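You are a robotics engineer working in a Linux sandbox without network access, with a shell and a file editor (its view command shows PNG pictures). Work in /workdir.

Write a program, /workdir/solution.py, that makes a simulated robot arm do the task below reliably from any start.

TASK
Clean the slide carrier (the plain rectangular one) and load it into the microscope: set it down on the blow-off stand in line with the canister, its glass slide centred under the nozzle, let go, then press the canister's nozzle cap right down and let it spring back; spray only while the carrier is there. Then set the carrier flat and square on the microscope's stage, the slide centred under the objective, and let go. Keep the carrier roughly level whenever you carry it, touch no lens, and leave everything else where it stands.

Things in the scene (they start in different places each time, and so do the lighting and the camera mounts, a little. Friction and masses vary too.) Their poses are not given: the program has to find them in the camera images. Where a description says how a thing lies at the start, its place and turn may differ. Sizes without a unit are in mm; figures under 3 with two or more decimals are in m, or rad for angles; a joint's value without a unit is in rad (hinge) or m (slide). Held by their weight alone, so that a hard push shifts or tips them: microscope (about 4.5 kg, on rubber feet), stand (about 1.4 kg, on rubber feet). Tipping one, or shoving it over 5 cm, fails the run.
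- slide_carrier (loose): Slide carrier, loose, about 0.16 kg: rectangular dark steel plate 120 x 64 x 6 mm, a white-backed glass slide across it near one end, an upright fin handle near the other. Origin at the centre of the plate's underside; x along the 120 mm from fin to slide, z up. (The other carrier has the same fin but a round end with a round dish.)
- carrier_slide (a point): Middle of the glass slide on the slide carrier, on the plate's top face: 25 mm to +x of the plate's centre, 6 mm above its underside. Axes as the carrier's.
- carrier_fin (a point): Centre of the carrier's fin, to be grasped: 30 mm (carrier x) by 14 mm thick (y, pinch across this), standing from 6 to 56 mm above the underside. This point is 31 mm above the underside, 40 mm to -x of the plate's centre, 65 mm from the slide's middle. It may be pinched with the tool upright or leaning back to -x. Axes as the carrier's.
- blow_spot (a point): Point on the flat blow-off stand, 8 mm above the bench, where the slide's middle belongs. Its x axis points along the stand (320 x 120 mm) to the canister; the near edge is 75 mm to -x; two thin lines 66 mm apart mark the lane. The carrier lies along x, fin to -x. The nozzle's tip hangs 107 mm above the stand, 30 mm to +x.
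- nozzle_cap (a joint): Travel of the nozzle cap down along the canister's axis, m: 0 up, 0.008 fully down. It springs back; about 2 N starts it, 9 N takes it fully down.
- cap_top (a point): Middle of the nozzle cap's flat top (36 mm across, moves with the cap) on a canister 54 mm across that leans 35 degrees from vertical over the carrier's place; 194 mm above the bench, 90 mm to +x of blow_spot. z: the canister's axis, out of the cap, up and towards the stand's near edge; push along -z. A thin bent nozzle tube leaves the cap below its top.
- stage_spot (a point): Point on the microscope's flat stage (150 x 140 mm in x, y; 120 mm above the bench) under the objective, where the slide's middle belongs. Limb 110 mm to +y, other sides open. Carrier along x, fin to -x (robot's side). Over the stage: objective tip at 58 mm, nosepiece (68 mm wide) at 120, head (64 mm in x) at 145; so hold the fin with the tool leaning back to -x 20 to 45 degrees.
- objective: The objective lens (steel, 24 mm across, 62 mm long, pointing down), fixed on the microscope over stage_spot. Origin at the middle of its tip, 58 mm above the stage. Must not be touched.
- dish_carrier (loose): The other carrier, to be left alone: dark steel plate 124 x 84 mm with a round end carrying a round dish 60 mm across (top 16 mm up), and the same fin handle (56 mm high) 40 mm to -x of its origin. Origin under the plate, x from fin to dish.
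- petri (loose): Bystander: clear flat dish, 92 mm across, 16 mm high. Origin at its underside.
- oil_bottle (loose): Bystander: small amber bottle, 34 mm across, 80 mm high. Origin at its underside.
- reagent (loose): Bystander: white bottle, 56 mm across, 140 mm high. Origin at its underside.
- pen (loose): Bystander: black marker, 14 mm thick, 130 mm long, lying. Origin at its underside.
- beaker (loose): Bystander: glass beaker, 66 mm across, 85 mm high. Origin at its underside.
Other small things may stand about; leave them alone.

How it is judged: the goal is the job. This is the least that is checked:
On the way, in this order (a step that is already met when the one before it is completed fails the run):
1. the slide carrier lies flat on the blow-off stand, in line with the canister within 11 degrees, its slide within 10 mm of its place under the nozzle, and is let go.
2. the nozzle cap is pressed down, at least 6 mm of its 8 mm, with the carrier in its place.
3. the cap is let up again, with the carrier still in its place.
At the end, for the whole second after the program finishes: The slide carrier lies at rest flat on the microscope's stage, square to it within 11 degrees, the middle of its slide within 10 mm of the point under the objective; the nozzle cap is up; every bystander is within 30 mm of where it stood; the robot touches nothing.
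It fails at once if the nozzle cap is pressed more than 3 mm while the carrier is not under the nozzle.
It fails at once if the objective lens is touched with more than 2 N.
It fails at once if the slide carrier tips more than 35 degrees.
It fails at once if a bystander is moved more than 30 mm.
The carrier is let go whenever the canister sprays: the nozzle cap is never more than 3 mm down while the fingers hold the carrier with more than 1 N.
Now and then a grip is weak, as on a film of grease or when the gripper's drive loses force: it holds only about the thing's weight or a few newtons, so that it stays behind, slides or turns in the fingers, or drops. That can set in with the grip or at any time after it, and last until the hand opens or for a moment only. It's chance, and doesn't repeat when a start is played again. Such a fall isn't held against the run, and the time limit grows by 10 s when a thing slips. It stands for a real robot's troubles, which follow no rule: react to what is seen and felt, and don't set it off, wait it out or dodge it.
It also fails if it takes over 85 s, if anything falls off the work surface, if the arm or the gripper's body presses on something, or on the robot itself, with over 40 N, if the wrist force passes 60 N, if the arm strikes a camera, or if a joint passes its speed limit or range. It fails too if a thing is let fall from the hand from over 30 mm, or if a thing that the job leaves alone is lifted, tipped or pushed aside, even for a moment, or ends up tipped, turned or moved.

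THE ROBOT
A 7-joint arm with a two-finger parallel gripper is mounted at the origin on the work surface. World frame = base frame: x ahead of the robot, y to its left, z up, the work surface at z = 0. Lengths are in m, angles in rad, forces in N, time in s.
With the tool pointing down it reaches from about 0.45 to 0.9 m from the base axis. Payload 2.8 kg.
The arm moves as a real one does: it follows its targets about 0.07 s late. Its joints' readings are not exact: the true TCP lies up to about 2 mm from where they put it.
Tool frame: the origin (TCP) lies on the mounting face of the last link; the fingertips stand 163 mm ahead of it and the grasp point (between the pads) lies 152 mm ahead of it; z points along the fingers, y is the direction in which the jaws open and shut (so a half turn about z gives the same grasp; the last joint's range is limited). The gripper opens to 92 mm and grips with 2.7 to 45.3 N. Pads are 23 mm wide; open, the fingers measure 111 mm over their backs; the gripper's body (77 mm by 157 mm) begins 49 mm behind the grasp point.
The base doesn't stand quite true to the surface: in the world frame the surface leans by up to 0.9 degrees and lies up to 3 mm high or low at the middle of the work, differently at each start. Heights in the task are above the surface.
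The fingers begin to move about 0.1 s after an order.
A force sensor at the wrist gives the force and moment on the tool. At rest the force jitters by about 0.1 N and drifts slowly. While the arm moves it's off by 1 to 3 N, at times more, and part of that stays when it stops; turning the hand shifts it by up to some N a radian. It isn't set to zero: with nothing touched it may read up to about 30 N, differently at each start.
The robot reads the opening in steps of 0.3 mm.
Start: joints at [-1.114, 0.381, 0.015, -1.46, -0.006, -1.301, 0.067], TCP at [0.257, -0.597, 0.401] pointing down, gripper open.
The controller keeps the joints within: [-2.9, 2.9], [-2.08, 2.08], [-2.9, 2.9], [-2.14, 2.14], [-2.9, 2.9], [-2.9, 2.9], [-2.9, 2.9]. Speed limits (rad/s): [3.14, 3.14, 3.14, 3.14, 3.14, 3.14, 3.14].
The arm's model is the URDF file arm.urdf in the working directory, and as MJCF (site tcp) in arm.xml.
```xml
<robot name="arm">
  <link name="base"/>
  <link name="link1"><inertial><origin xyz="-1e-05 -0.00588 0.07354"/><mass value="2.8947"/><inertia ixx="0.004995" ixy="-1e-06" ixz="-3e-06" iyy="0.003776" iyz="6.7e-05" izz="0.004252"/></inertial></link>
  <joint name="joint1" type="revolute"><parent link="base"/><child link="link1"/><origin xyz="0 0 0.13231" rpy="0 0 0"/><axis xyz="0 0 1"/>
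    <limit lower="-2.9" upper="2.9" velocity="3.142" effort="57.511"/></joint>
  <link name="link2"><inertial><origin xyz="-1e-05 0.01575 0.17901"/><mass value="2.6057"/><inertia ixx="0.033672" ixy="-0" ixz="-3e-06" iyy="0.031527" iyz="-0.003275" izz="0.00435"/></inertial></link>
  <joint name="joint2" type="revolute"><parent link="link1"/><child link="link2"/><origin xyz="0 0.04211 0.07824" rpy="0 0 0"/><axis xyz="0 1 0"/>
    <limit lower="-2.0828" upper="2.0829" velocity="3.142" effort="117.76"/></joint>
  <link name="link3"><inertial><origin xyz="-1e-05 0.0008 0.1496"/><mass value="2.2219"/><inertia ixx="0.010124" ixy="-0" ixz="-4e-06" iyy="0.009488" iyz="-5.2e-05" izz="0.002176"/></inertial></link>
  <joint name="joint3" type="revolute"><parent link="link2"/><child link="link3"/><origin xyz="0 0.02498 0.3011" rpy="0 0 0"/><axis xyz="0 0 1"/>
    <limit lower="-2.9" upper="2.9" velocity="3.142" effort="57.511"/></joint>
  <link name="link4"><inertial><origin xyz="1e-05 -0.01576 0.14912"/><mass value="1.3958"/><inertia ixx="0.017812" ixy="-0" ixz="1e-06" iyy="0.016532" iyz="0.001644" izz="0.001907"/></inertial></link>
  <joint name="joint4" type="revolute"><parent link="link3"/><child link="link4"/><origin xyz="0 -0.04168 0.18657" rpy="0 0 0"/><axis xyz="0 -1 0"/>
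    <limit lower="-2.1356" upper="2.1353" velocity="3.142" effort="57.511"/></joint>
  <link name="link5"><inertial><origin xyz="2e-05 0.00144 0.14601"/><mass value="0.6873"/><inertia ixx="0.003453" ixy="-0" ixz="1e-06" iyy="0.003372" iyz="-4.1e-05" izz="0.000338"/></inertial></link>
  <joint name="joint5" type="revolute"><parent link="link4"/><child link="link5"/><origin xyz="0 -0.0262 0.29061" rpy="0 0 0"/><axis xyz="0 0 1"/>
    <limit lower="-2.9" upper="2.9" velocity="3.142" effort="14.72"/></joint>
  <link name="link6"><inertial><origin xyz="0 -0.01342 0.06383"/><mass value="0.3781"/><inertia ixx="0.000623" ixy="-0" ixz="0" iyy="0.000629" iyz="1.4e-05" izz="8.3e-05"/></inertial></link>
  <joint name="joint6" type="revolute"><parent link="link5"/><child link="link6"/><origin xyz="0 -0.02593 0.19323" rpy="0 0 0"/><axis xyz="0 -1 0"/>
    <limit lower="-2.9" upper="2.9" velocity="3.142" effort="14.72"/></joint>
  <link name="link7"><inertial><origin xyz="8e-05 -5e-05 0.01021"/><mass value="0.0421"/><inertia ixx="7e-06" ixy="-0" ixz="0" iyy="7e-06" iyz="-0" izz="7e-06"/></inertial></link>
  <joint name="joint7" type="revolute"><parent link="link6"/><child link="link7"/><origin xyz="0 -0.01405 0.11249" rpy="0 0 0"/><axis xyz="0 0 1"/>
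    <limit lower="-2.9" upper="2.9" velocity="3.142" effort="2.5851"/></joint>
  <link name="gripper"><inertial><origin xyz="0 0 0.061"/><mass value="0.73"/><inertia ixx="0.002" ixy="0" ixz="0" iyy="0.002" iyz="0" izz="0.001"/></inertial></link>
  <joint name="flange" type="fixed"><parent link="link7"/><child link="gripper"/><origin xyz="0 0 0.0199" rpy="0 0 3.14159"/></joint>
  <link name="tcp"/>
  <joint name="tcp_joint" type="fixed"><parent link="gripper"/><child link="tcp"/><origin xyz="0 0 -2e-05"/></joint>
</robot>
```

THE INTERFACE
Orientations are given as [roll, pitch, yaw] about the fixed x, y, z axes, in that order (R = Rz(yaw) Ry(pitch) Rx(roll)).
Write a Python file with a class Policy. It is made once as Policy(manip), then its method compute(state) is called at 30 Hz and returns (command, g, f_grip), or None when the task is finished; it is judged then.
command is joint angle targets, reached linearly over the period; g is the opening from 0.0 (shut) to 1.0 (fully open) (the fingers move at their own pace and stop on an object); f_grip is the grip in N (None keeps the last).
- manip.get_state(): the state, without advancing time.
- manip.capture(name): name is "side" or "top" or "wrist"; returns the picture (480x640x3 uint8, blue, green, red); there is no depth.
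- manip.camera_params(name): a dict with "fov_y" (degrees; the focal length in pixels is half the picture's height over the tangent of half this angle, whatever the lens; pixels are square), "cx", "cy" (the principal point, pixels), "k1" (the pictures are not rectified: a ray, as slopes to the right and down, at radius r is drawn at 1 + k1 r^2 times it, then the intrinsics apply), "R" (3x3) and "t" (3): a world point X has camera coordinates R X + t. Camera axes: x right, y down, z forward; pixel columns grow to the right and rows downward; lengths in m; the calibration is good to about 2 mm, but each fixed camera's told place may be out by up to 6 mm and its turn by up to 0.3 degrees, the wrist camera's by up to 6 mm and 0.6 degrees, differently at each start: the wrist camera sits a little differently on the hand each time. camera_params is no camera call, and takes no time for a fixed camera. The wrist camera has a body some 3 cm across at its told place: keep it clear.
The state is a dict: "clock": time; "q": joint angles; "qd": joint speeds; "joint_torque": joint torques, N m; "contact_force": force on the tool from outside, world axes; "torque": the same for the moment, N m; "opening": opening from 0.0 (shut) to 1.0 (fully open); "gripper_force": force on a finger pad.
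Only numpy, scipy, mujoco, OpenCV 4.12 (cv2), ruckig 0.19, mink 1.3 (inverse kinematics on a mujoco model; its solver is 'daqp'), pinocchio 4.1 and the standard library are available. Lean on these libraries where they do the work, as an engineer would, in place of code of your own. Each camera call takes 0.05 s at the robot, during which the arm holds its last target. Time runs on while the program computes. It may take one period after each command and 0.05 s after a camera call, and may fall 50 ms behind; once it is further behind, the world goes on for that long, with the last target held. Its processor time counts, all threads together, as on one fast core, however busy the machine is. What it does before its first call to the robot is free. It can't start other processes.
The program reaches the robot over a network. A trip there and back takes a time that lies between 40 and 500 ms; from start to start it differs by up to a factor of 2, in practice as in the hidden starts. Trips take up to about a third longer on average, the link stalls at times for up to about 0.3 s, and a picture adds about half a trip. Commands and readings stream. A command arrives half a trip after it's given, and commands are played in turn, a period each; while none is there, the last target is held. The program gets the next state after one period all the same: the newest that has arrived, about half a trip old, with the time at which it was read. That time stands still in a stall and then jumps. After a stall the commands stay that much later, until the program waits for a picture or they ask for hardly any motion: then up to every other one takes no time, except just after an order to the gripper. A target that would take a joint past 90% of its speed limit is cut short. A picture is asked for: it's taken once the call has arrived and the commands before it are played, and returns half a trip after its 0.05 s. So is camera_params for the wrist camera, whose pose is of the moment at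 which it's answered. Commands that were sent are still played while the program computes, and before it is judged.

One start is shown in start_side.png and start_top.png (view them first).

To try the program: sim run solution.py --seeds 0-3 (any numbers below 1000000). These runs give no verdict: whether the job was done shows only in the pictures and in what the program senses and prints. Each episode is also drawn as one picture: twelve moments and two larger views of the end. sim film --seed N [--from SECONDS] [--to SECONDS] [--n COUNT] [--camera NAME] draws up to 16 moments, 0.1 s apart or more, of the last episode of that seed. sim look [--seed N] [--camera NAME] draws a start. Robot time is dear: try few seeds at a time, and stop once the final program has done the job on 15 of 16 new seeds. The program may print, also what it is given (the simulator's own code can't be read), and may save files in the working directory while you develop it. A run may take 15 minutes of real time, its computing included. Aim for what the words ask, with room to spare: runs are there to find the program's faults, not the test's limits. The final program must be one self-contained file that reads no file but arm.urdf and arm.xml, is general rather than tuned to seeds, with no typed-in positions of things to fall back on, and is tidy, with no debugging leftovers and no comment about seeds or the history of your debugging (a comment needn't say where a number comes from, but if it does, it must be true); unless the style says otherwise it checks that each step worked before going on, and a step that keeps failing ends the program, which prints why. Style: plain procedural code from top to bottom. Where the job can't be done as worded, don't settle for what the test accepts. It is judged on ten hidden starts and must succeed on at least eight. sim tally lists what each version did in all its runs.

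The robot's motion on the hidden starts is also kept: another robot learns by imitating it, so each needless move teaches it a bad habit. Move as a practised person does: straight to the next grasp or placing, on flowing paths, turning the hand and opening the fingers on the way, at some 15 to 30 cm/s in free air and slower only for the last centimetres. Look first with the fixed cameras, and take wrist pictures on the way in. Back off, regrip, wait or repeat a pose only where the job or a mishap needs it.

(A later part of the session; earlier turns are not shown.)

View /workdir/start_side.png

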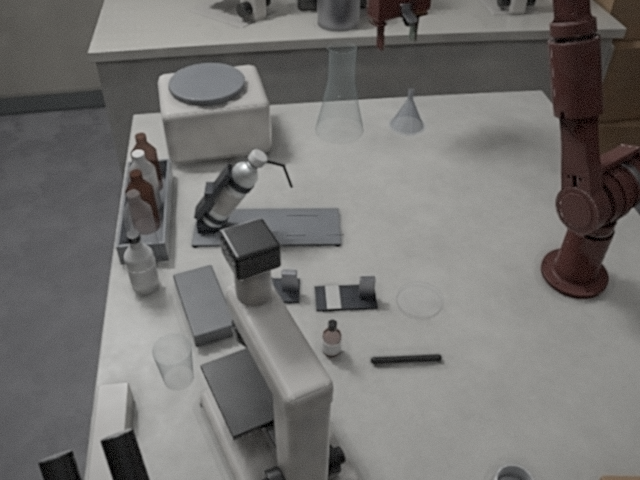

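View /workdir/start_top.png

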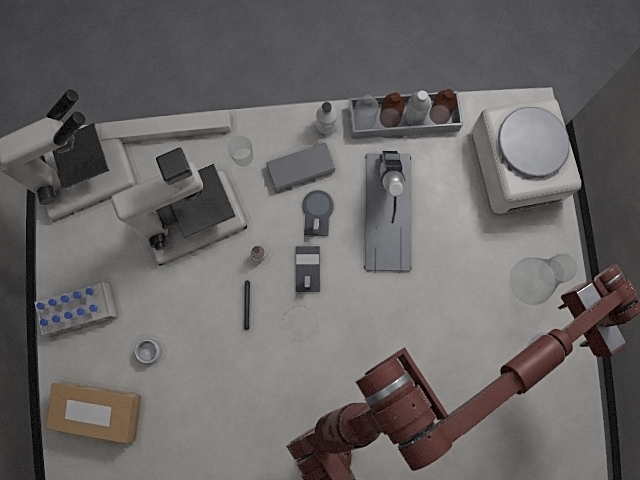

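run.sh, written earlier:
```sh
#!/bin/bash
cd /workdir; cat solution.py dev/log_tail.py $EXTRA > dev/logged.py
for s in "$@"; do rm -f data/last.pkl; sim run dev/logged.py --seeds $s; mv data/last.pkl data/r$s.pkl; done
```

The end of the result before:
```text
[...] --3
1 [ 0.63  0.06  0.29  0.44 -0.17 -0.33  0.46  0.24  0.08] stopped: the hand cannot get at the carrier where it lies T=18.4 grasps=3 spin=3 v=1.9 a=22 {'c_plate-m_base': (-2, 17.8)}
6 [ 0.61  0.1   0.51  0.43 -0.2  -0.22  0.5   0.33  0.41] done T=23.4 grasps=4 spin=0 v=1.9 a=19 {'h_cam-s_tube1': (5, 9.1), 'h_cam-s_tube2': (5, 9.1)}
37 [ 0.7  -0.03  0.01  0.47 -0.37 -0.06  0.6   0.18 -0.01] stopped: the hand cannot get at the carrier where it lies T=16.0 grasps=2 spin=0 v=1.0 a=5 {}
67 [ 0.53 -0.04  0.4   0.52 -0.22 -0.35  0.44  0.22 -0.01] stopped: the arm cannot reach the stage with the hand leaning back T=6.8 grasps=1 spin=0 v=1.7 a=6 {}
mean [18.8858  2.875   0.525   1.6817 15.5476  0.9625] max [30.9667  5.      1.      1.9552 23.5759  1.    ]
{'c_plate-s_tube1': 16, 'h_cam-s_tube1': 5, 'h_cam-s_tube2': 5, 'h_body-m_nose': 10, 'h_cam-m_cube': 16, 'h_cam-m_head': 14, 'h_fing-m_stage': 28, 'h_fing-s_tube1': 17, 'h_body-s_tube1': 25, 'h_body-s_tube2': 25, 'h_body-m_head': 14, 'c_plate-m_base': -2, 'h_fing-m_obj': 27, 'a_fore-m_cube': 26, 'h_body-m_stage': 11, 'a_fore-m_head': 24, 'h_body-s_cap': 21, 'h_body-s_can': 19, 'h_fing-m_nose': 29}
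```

```bash
cd /workdir; dev/run.sh 2 3 2>&1 | grep -v '^1 run'; python dev/show.py 2; python dev/tr.py 2
```

View /workdir/pics/a.png

```text
seed 2: ran (34.37 s, 1.12 s of it while the program computed)
  peaks (forces smoothed over 0.04 s; joint_speed as a share of its limit): {'wrist_N': 23.75, 'joint_speed': 0.7}
  printed:
      0.38 fit wrist {'fingers': 1.0}
      0.56 fit top {'stand': 0.71, 'scope': 0.87, 'carrier': 0.97}
      3.83 fit wrist {'carrier': 0.99}
      7.53 fit wrist {'carrier': 0.99, 'stand': 0.9} [-0.2 -0.1 -0.2 -0.5  2.1 -1.4]
      9.42 fit wrist {'carrier': 1.0, 'stand': 0.81}
    carrier on the stand: 1.1 mm and 0.2 degrees off
    cap pressed 9.1 mm with 17.8 N
      17.39 fit wrist {'carrier': 0.91, 'scope': 0.82} [-1.3  0.5 -2.6  1.4  1.2 -0.5]
      20.08 fit wrist {'carrier': 0.38, 'scope': 0.35}
    load_microscope: the carrier does not lie where it should
      20.27 fit wrist {'carrier': 0.43}
      21.73 fit wrist {'carrier': 0.74, 'scope': 0.85} [-4.7 -0.1 -5.3 -0.2 12.2  2.5]
      22.87 fit wrist {'carrier': 0.27, 'scope': 0.76}
    load_microscope: the carrier does not lie where it should
      23.07 fit wrist {'carrier': 0.38}
      24.19 fit wrist {'carrier': 1.0}
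      25.06 fit wrist {'carrier': 1.0}
      26.88 fit wrist {'carrier': 0.89, 'scope': 0.57} [ 7.3  0.1 -4.2  0.3  4.   2.7]
      28.56 fit wrist {'carrier': 0.3, 'scope': 0.7}
    load_microscope: the carrier does not lie where it should
      28.76 fit wrist {'carrier': 0.4}
      30.14 fit wrist {'carrier': 0.34, 'scope': 0.42} [-2.900e+00 -1.000e-01 -3.800e+00  0.000e+00  9.367e+02  3.000e-01]
      32.76 fit wrist {'carrier': 0.35, 'scope': 0.69}
    load_microscope: the carrier does not lie where it should
      32.98 fit wrist {'carrier': 0.47}
    stopped: load_microscope went wrong 4 times
      bench [-0.   0.  -1.7  4.8 -3.1  0. ] wrist [0.7 4.4 4.6 4.9 1.8 4.1] pose [0.4  0.18 0.18 0.1  0.37 3.14 2.55]
seed 2 drawn, picture: /workdir/pics/film_26_2.png
seed 3: ran (24.25 s, 0.78 s of it while the program computed)
  peaks (forces smoothed over 0.04 s; joint_speed as a share of its limit): {'wrist_N': 28.58, 'joint_speed': 0.6}
  printed:
      0.17 fit wrist {'fingers': 1.0}
      0.32 fit top {'stand': 0.57, 'scope': 0.99, 'carrier': 0.97}
      3.81 fit wrist {'carrier': 1.0}
      7.52 fit wrist {'carrier': 1.0, 'stand': 0.49} [ -0.9  -0.1  -1.3  -0.4 -12.6  -0.7]
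      9.43 fit wrist {'carrier': 1.0, 'stand': 0.56}
    carrier on the stand: 1.1 mm and 0.0 degrees off
    cap pressed 8.7 mm with 18.6 N
      20.38 fit wrist {'carrier': 0.96, 'scope': 0.71} [ 0.7 -0.2  0.6 -0.2 -5.4 -1.3]
      22.66 fit wrist {'carrier': 0.17, 'scope': 0.88}
    load_microscope: the carrier does not lie where it should
      22.85 fit wrist {'carrier': 0.42}
    stopped: the hand cannot get at the carrier where it lies
      bench [ 0.  -0.  -1.4  3.8 -9.2 -0. ] wrist [ 1.   0.   0.5  0.3 -4.9 -1.9] pose [0.49 0.25 0.16 0.24 0.58 0.   1.85]
seed 3 drawn, picture: /workdir/pics/film_27_3.png
cpu [(np.float64(0.0), 0.51), (np.float64(3.6), 0.05), (np.float64(5.2), 0.04), (np.float64(7.2), 0.14), (np.float64(9.2), 0.46), (np.float64(14.9), 0.04), (np.float64(17.1), 0.13), (np.float64(19.8), 0.08), (np.float64(21.5), 0.11), (np.float64(22.7), 0.08), (np.float64(24.0), 0.29), (np.float64(24.9), 0.05), (np.float64(26.6), 0.11), (np.float64(28.3), 0.11), (np.float64(29.9), 0.13), (np.float64(32.4), 0.07)]
```

```text
read_image /workdir/pics/a.png failed: ret.returncode=1, ret.stderr=b'convert: the picture is 1920x6480 pixels; each side may be at most 4096\n'
```

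```bash
cd /workdir; python - <<'E'
s=open('dev/show.py').read()
s=s[:s.index("    for s in sys.argv[1:]:")]+'''    for a in sys.argv[1:]:
        s,ks=a.split(':');L=pickle.load(open(f'data/r{s}.pkl','rb'))
        for k in ks.split(','):
            p=L['pics'][int(k)];ims.append(draw(view_of(p),p['im'],p.get('things',['carrier']),1.5))
    while len(ims)%2: ims.append(ims[0]*0)
    cv2.imwrite('pics/a.png',np.vstack([np.hstack(ims[i:i+2]) for i in range(0,len(ims),2)]))
'''
open('dev/show.py','w').write(s)
E
python dev/show.py 2:5,6,8 3:3,4,6
```

View /workdir/pics/a.png

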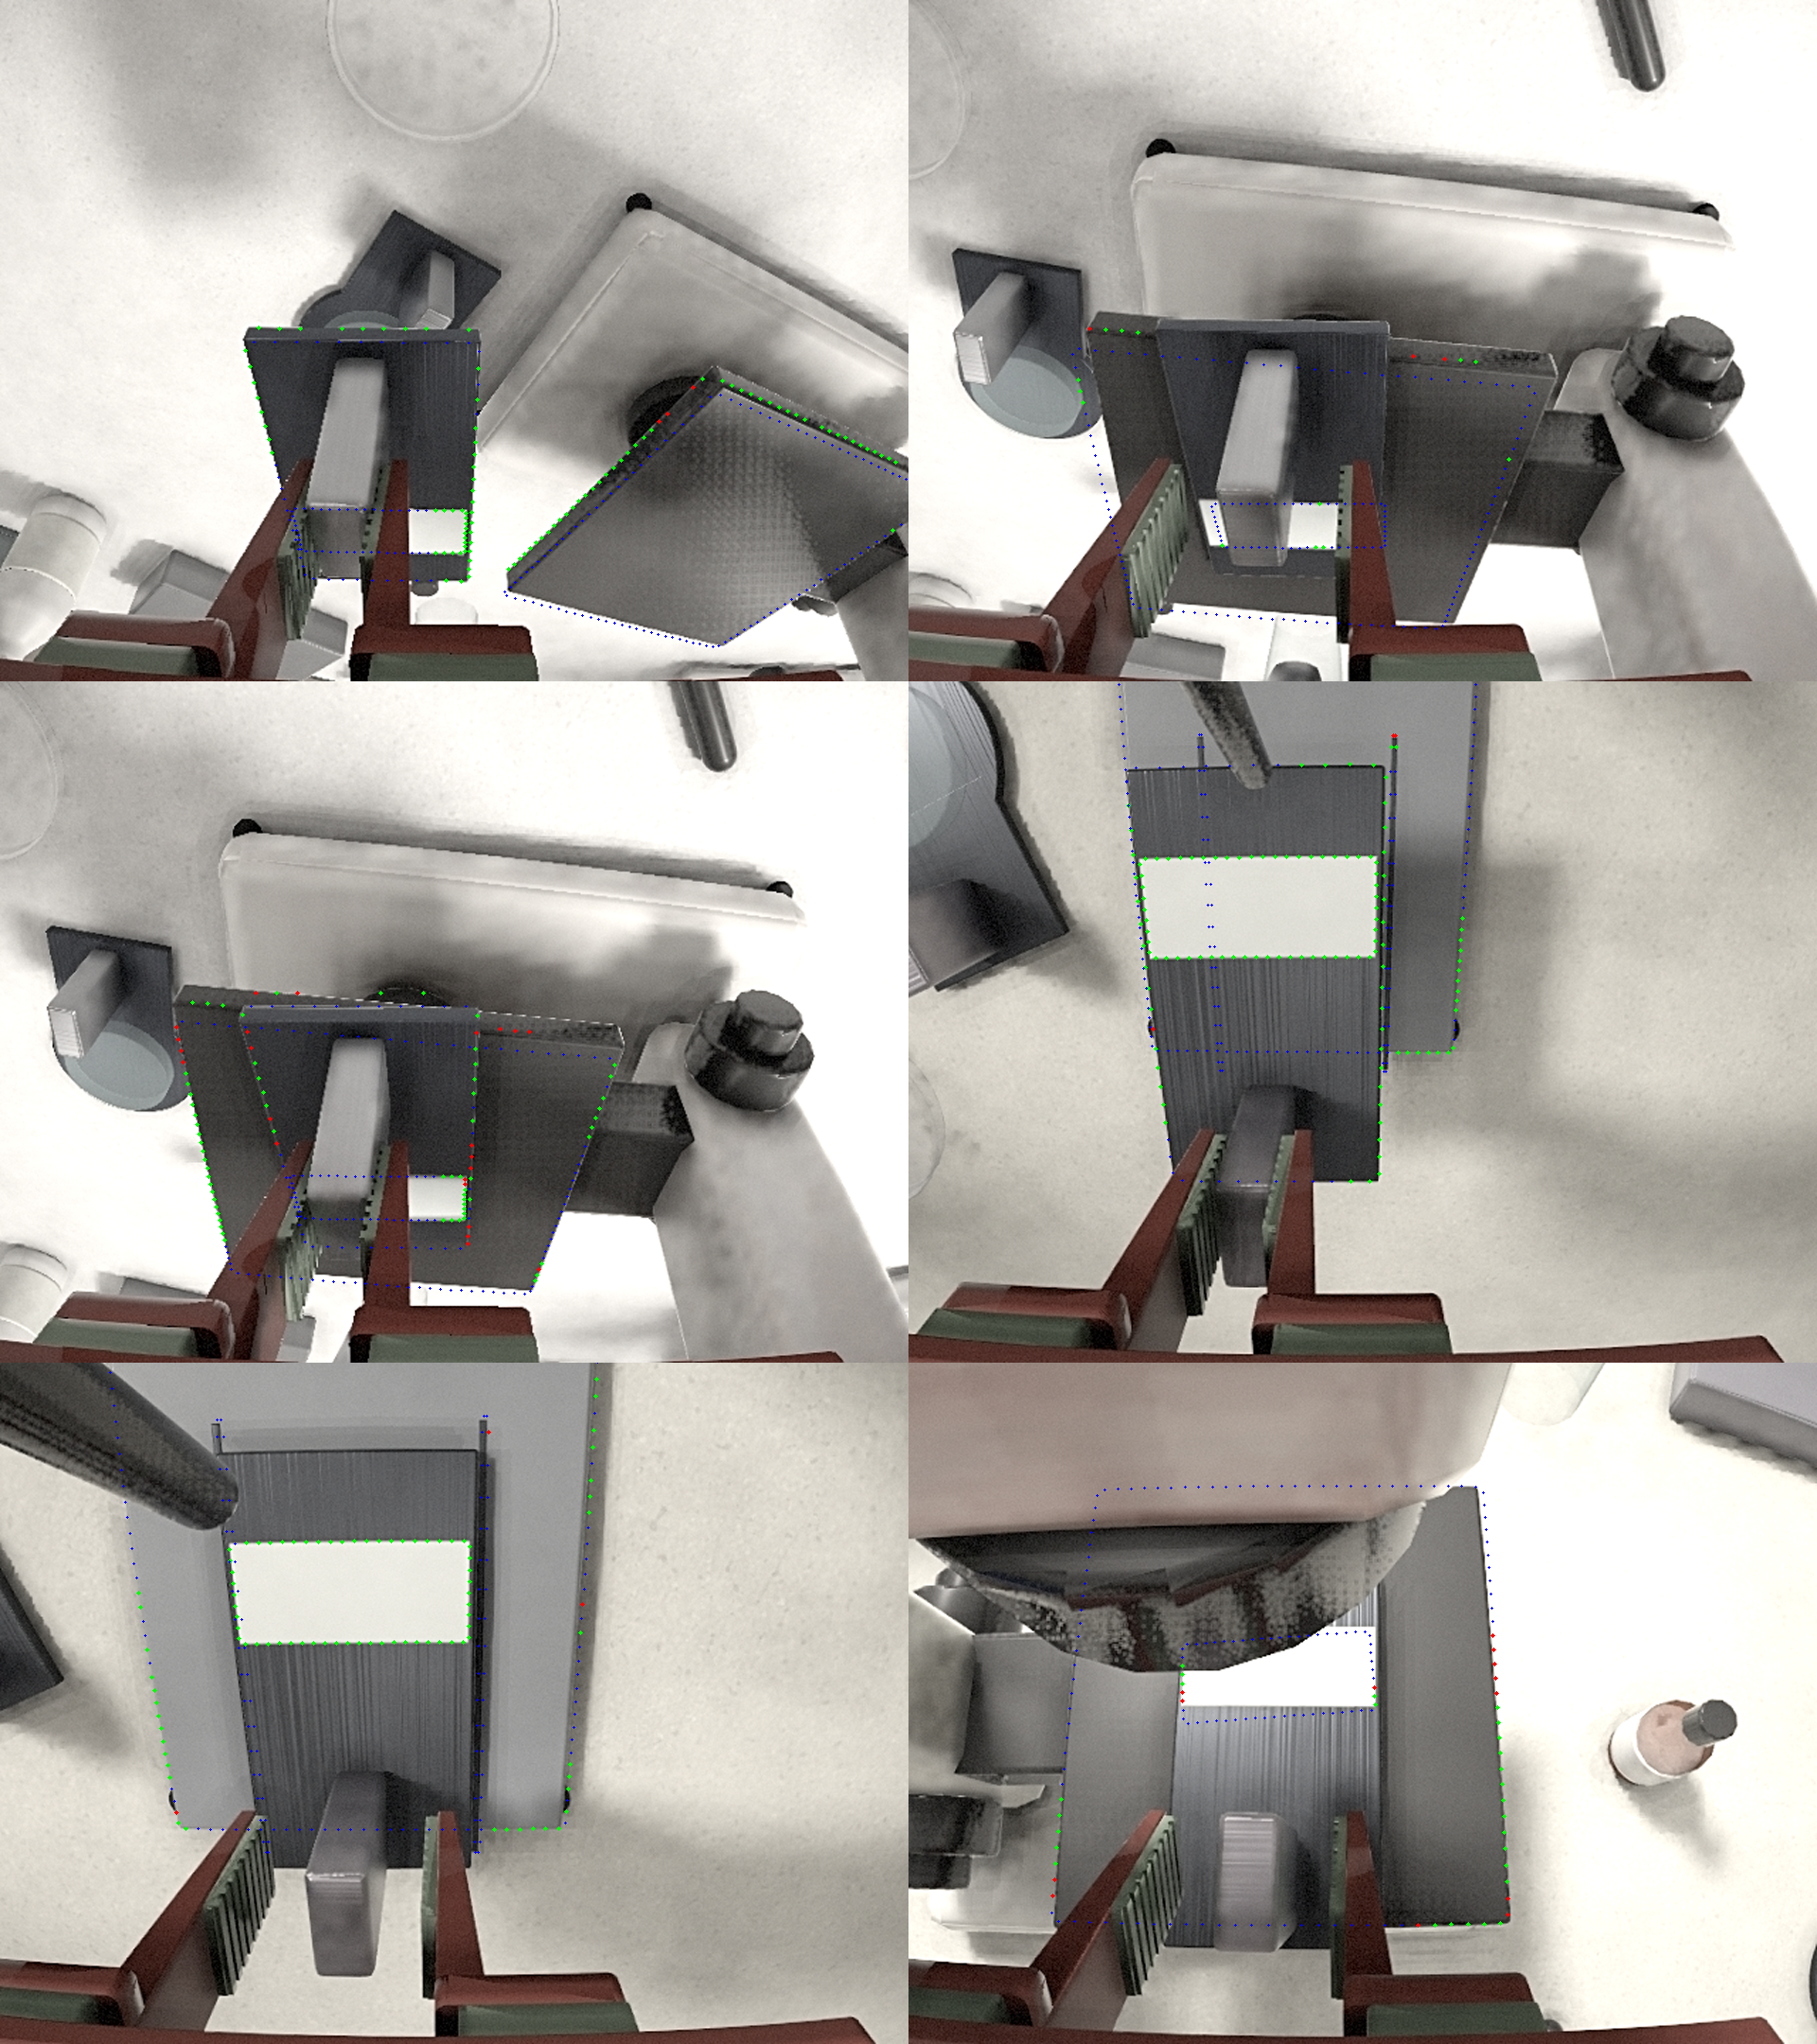

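```bash
cd /workdir; PYTHONPATH=dev python - <<'E'
from ed import Ed
with Ed() as e:
    e.cut("    blocks += [(view.tool, box)","    behind = np.zeros",'''    blocks.append((view.tool, ((-0.041, -0.080, -0.150), (0.041, 0.080, 0.068))))
    for finger in (view.tool @ frame(y=jaw), view.tool @ frame(y=-jaw, rz=np.pi)):
        blocks += [(finger, ((-0.014, -0.001, 0.100), (0.014, 0.012, 0.165))),
                   (finger, ((-0.014, 0.0, 0.060), (0.014, 0.040, 0.106)))]
''')
    e.cut("def see_lying_carrier","def see_held_carrier",'''def see_lying_carrier(others=()):
    """Refine, with a wrist picture, the pose of a carrier that lies about where it is thought to."""
    view, expected = photograph("wrist"), where("carrier")
    rows = EDGES["carrier"] if surface_under(expected)[0] == "bench" else SLIDE
    eye = np.linalg.inv(world_to_camera(view, scene.x))[:3, 3]
    rows = rows[~hidden(view, "carrier", scene.x, eye, apply(expected, rows[:, :3]))]
    starts, before = [scene.x], (scene.x, scene.cov)
    if len(rows) > 10:
        _, T = search(view, rows, expected, (0.024, 0.024), np.radians([-6, -3, 0, 3, 6]), 0.002)
        on_bench, searched = np.linalg.inv(where("bench")) @ T, scene.x.copy()
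        searched[PARTS["carrier"]][[0, 1, 5]] = *on_bench[:2, 3], heading(on_bench)
        starts.insert(1 if others else 0, searched)
    for start in starts:
        if fit(view, ["carrier", *others], (10, 5, 2), start)["carrier"] > 0.6:
            return
        scene.x, scene.cov = before
    raise Mishap("the carrier does not lie where it should")


''')
    e.rep("if shares[target] < 0.25","if shares[target] < 0.15")
    e.rep("[0.01, 0.01, 0.0005, 0.005, 0.005, 0.1])","[0.008, 0.004, 0.0005, 0.005, 0.005, 0.03])")
E
cat > dev/replay.py <<'E'
import sys;sys.path.insert(0,'/workdir')
from show import *
class RL:
    def __init__(s,L): s.L=L;s.p=L['pics'][0]
    def capture(s,c): return s.p['im']
    def camera_params(s,c): return s.L['params'][c]
    def get_state(s): return s.p['st']
def replay(seed,last=99,verbose=True):
    L=pickle.load(open(f'data/r{seed}.pkl','rb'));k=S.robot.link=RL(L);S.start_scene();S.calibrate_wrist();k.p=L['pics'][1];S.survey();out=[]
    of=S.fit;sh=[];S.fit=lambda *a:(r:=of(*a),sh.append({k:round(float(v),2) for k,v in r.items()}))[0]
    for i,p in enumerate(L['pics'][2:last],2):
        k.p=p;b=p['before'];th=p.get('things',['carrier']);sh.clear();x0=S.scene.x.copy();msg=''
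        if p['cam']!='wrist': continue
        try:
            if b['hold'] is not None: S.scene.hold=b['hold'];S.see_held_carrier(th[1])
            else:
                if S.scene.hold is not None: S.believe_lying(S.forward(p['st']['q'])@S.scene.hold@S.frame(*S.scene.x[S.PARTS['carrier']]),[0.008, 0.004, 0.0005, 0.005, 0.005, 0.03]);x0=S.scene.x.copy()
                S.see_lying_carrier(th[1:])
                if len(th)>1: msg=(S.apply(np.linalg.inv(S.where(th[1]))@S.where('carrier'),-S.PINCH_FROM_SPOT)*1000).round(1)
        except (S.Mishap,S.Failure) as e: msg=str(e)
        d=(S.scene.x-x0)*1000;v=S.photograph('wrist') if 0 else view_of2(p)
        if verbose: print(seed,i,sh,'car',(S.scene.x[S.PARTS['carrier']]*1000 if S.scene.hold is not None else d[S.PARTS['carrier']]).round(1),*[f'd{t} {d[S.PARTS[t]][[0,1,5]].round(1)}' for t in th[1:]],'arm',(S.scene.x[S.PARTS['arm']]*1000).round(1),msg)
        out.append((i,v,p,dict(vars(S.scene),x=S.scene.x.copy()),th))
    if verbose: print('   wrist',(S.scene.x[S.PARTS['wrist']]*1000).round(1),'bench',(S.scene.x[S.PARTS['bench']]*1000).round(1)[2:5])
    S.fit=of;return out
def view_of2(p):
    g=cv2.cvtColor(p['im'],6).astype(np.float32)
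    return S.SimpleNamespace(camera=p['cam'],grey=cv2.GaussianBlur(g,(0,0),.9)+20,tool=S.forward(p['st']['q']),opening=p['st']['opening'])
if __name__=='__main__':
    ims=[]
    for a in sys.argv[1:]:
        s,ks=(a+':').split(':')[:2];ks=[int(k) for k in ks.split(',') if k]
        for i,v,p,sc,th in replay(s,7):
            if i in ks: vars(S.scene).update(sc);ims.append(draw(v,p['im'],th,1.5))
    if ims:
        while len(ims)%2: ims.append(ims[0]*0)
        cv2.imwrite('pics/a.png',np.vstack([np.hstack(ims[i:i+2]) for i in range(0,len(ims),2)]))
E
python dev/replay.py 2:5,6 3:5,6 4:3,6
```

View /workdir/pics/a.png

```text
2 2 [{'carrier': 0.99}] car [-5.6 -1.1 -0.  -0.  -0.  -2.7] arm [ 0.1 -0.  -0.2  0.   0.1 -0. ] 
2 3 [{'carrier': 0.99, 'stand': 0.92}] car [-0.2 -0.1 -0.2 -0.5  2.  -1.4] dstand [  1.6  -6.1 -12.9] arm [-0.1 -0.2 -0.1  0.1 -0.1 -0.1] 
2 4 [{'carrier': 1.0, 'stand': 0.57}] car [ 0.5 -2.   0.1 -0.2 -0.5 -5. ] dstand [-0.5  0.1  1.5] arm [ 0.  -0.  -0.3 -0.   0.   0.1] [ 1.2 -0.1  0.2]
2 5 [{'carrier': 0.9, 'scope': 0.84}] car [-1.3  0.5 -2.5  1.5 -1.2 -0.2] dscope [ 3.2  5.6 -9.6] arm [ 0.2 -0.2 -0.4  0.2 -0.2 -0.1] 
2 6 [{'carrier': 0.95, 'scope': 0.69}] car [ 2.1 -1.4  0.1 -0.1 -1.  -3.9] dscope [-1.4  1.1  0.5] arm [-0.5 -0.8  0.1  0.6 -0.6 -0.1] [-3.8 -7.7  0.2]
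   wrist [1.  4.7 4.6 6.9 0.2 4.4] bench [-2.1  5.2  1.9]
3 2 [{'carrier': 1.0}] car [ 3.   4.  -0.   0.  -0.  13.8] arm [-0.   0.1 -0.1 -0.1 -0.1  0. ] 
3 3 [{'carrier': 1.0, 'stand': 0.49}] car [ -1.   -0.1  -1.3  -0.4 -13.2  -0.7] dstand [  3.7  -5.3 -10.5] arm [-0.2 -0.2 -0.2  0.1 -0.1 -0.1] 
3 4 [{'carrier': 1.0, 'stand': 0.57}] car [-0.5 -0.   0.  -0.1  0.2  0.5] dstand [ 0.1 -0.5  1.6] arm [-0.3 -0.3 -0.2  0.2 -0.2  0. ] [-0.6  0.9  0. ]
3 5 [{'carrier': 0.97, 'scope': 0.73}] car [ 0.7 -0.2  0.1 -0.  -8.8 -0.8] dscope [  1.3   4.8 -46.2] arm [-0.2  0.2  0.1 -0.1 -0.  -0.1] 
3 6 [{'carrier': 0.88, 'scope': 0.92}] car [ 3.4  0.4  0.  -0.  -0.7 -3.5] dscope [-1.1 -1.   3.7] arm [ 0.8 -0.6  0.2  0.3  0.5  0.2] [ 4.5 -0.3  0.1]
   wrist [ 1.1  0.1  0.5  0.6 -5.2 -1.8] bench [-1.5  3.1 -9.4]
4 2 [{'carrier': 1.0}] car [ 7.1  1.5  0.   0.  -0.  -2.8] arm [-0.1  0.   0.3 -0.  -0.1 -0. ] 
4 3 [{'carrier': 1.0, 'stand': 0.9}] car [-0.6 -0.3  1.6 -1.1 11.2  0.2] dstand [  5.5  -4.2 -16.9] arm [-0.2 -0.1  0.2  0.1 -0.2 -0.1] 
4 4 [{'carrier': 1.0, 'stand': 0.88}] car [-0.8 -0.7  0.3  0.2 -1.7 -0.1] dstand [ 0.4 -0.8 -0.9] arm [-0.3 -0.6  0.   0.4 -0.1 -0.2] [-6.6  1.3  0.4]
4 5 [{'carrier': 1.0, 'scope': 1.0}] car [ 0.3 -0.3  0.6 -0.9  2.6 -0.7] dscope [ -2.5   3.1 -11.1] arm [-0.   0.1  0.2 -0.2 -0.1 -0. ] 
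4 6 [{'carrier': 1.0, 'scope': 1.0}] car [ 2.6  0.2  0.3  0.3 -2.   4.3] dscope [-1.4 -0.   2.5] arm [ 0.9 -0.1  0.5  0.1  0.5  0.1] [3.4 0.4 0.4]
   wrist [ 0.4 -2.9  7.6 -0.9 -3.3 -6.9] bench [ 3.8 -3.7  2.9]
```

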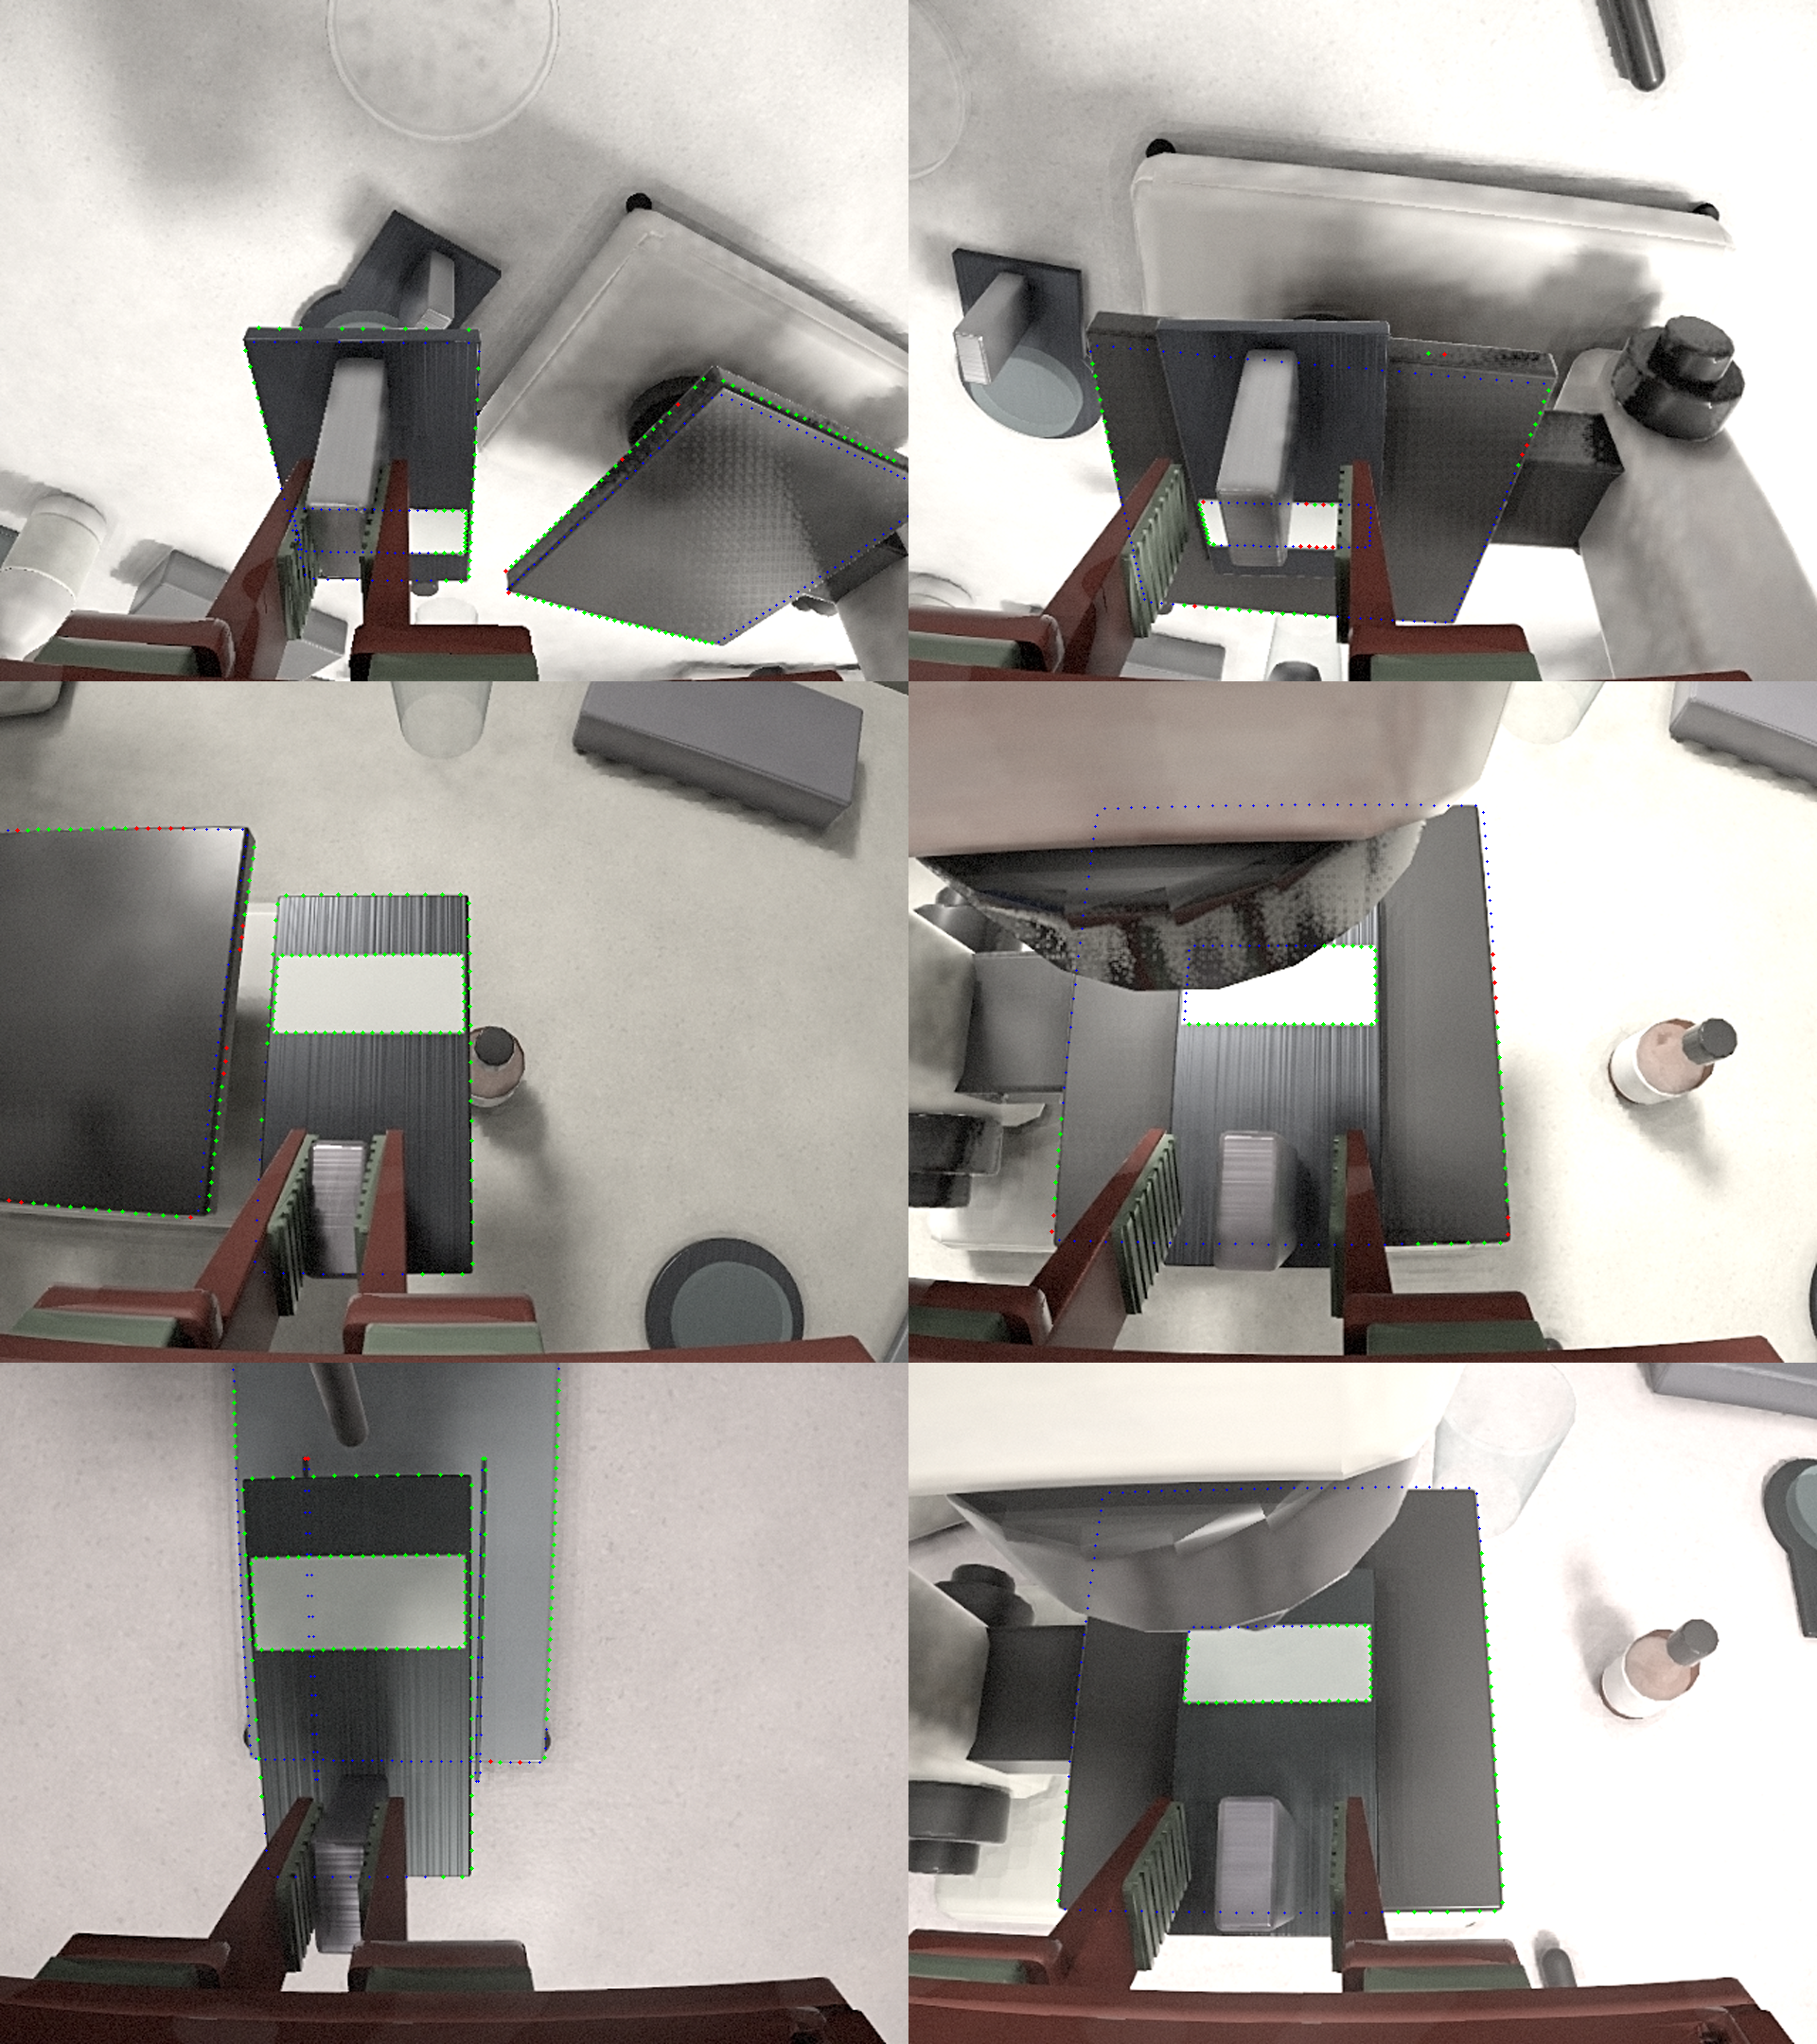

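```bash
cd /workdir; python dev/tr.py 2 18.6 19.9 | awk 'NR>1 && NR%2==0'; echo; python dev/tr.py 3 21.5 22.7 | awk 'NR>1 && NR%2==0'; python - <<'E'
import sys;sys.path.insert(0,'dev')
from replay import *
for s in (2,3):
    L=pickle.load(open(f'data/r{s}.pkl','rb'));p=L['pics'][5];vars(S.scene).update(p['after']);T=S.where('scope');print(T[:3,3],S.heading(T),S.apply(T,S.PINCH_FROM_SPOT),L['pics'][6]['pose'])
    o=replay(s,7,False)
    for k in (-2,-1): vars(S.scene).update(o[k][3]);T=S.where('scope');print(T[:3,3],S.heading(T))
E
```

View /workdir/pics/b.png

```text
18.617 [412.6 115.6 187.6] [406.3 140.4 187.7] [-0.4 -2.1 -1.9] [-0.378  0.279 -0.058] 14.0 23.9
18.692 [410.7 121.7 187.7] [404.8 147.6 187.7] [  3.9 -12.7  -3.1] [-1.324  0.236 -0.952] 14.0 23.9
18.758 [408.7 124.2 188. ] [403.5 156.5 187.4] [  2.9 -16.6  -2.8] [-1.59   0.245 -1.476] 14.0 23.9
18.800 [407.8 126.4 188.7] [402.7 164.4 185.7] [  2.9 -17.7  -1. ] [-1.579  0.178 -1.544] 14.0 23.9
18.892 [406.1 131.7 190.4] [402.6 169.7 181.8] [  4.5 -19.9  -0.4] [-1.639 -0.143 -1.782] 14.0 23.9
18.958 [404.7 136.5 191.2] [402.9 171.9 177.3] [ -0.7 -23.2   5.7] [-1.871 -0.153 -2.041] 14.0 23.9
18.967 [404.6 137.2 191.1] [403.2 172.7 174.2] [ -1.2 -23.5   5.2] [-1.863 -0.146 -2.05 ] 14.0 23.9
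18.967 [404.6 137.2 191.1] [403.4 173.  172.2] [ -1.2 -23.5   5.2] [-1.863 -0.146 -2.05 ] 14.0 23.9
19.150 [398.5 166.7 178.2] [403.4 173.1 171.7] [-11.2   0.5  -1.2] [-0.037  1.219  0.219] 14.0 23.9
19.217 [398.2 169.2 177.4] [403.4 173.1 171.3] [-10.3   0.8  -1.8] [-0.053  1.164  0.239] 14.0 23.9
19.292 [398.3 169.3 176.1] [403.5 173.1 171.2] [-13.9  -4.3   1.8] [-0.423  1.176 -0.08 ] 14.0 23.9
19.350 [398.4 170.3 174. ] [403.5 173.1 171.2] [-15.9  -3.8   2.2] [-0.328  1.232 -0.065] 14.0 23.9
19.425 [398.4 171.  172. ] [403.5 173.1 171.2] [-16.4  -3.5   2. ] [-0.318  1.252 -0.055] 14.0 23.9
19.483 [398.5 171.1 171.5] [403.5 173.1 171.2] [-17.1  -3.3   3.3] [-0.32   1.225 -0.056] 14.0 23.9
19.550 [398.5 171.3 171.2] [403.5 173.1 171.2] [-16.9  -3.5   3.4] [-0.337  1.233 -0.071] 14.0 23.9
19.617 [398.5 171.3 171. ] [403.5 173.1 171.2] [-16.9  -3.7   2.7] [-0.344  1.254 -0.07 ] 14.0 23.9
19.683 [398.4 171.3 170.9] [403.5 173.1 171.2] [-16.5  -3.6   2.8] [-0.348  1.251 -0.071] 14.0 23.9
19.758 [398.4 171.3 170.9] [403.5 173.1 171.2] [-16.8  -3.8   3.2] [-0.36   1.295 -0.077] 22.8 0.0
19.817 [398.4 171.3 170.9] [403.4 173.1 171.1] [-16.8  -3.6   3. ] [-0.349  1.279 -0.061] 34.2 0.0

21.508 [498.2 227.7 183.1] [492.6 248.5 179.7] [-0.6  1.  -1. ] [-0.1    0.535 -0.012] 14.0 24.0
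21.583 [495.1 238.4 182.5] [492.1 252.  175.1] [-1.1  0.2 -0.7] [-0.109  0.515 -0.014] 14.0 24.0
21.650 [492.4 247.7 180.6] [492.2 253.3 171.1] [-1.8  1.8 -1.5] [0.086 0.616 0.121] 14.0 24.0
21.708 [491.6 252.2 177.6] [492.4 253.9 168.3] [-0.3  0.2 -1.1] [-0.116  0.519 -0.02 ] 14.0 24.0
21.783 [491.6 255.7 173.4] [492.4 254.  167.3] [-0.5  0.6 -2.5] [-0.077  0.547  0.007] 14.0 24.0
21.850 [492.4 256.8 170.8] [492.5 254.1 166.5] [ 0.3  0.3 -1.7] [-0.068  0.513  0.007] 14.0 24.0
21.917 [492.8 256.1 168.9] [492.6 254.2 165.6] [-0.9  0.2 -2.3] [-0.102  0.551 -0.004] 14.0 24.0
21.983 [493.6 254.4 167.8] [492.7 254.3 164.8] [-0.8 -0.  -2.3] [-0.107  0.54  -0.007] 14.0 24.0
22.042 [493.8 253.4 166.9] [492.7 254.4 163.9] [-0.2 -0.1 -2.5] [-0.122  0.533 -0.027] 14.0 24.0
22.117 [493.7 253.6 165.8] [492.8 254.4 163. ] [-1.4 -0.8 -0.9] [-0.038  0.369 -0.026] 14.0 24.0
22.167 [494.1 253.8 165.7] [492.9 254.5 162.2] [-1.7 -0.9  1.6] [ 0.046  0.283 -0.014] 14.0 24.0
22.250 [494.8 254.  165.5] [492.9 254.5 162.2] [-3.  -0.6  6.9] [0.192 0.145 0.008] 14.0 24.0
22.317 [495.3 254.2 165.4] [492.9 254.5 162.2] [-3.7 -0.9 10.4] [0.302 0.068 0.043] 14.0 24.0
22.383 [495.5 254.2 165.4] [492.9 254.5 162.2] [-3.7 -1.  10.7] [ 0.249  0.038 -0.004] 14.0 24.0
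22.450 [494.1 254.2 163.3] [492.9 254.5 162.2] [-1.4 -0.3 -0.1] [-0.063  0.382 -0.011] 22.8 0.0
22.517 [493.7 254.5 162.8] [492.9 254.5 162.2] [-0.6 -0.2 -0.2] [-0.056  0.342 -0.013] 35.2 0.0
[0.465  0.18   0.1204] -0.013725902796418634 [0.4029 0.1806 0.1652] [0.4035 0.1731 0.1712 0.0915 0.3665 3.1416 2.55  ]
[0.4663 0.1822 0.1187] -0.0151471767469655
[0.4651 0.1831 0.1193] -0.014669627287785859
[0.5548 0.2697 0.1198] 0.2394920292363453 [0.4941 0.2549 0.1642] [0.4929 0.2545 0.1622 0.2408 0.576  0.     1.85  ]
[0.5548 0.2697 0.1198] 0.23944304481409873
[0.5537 0.2688 0.1195] 0.24314243824516613
```

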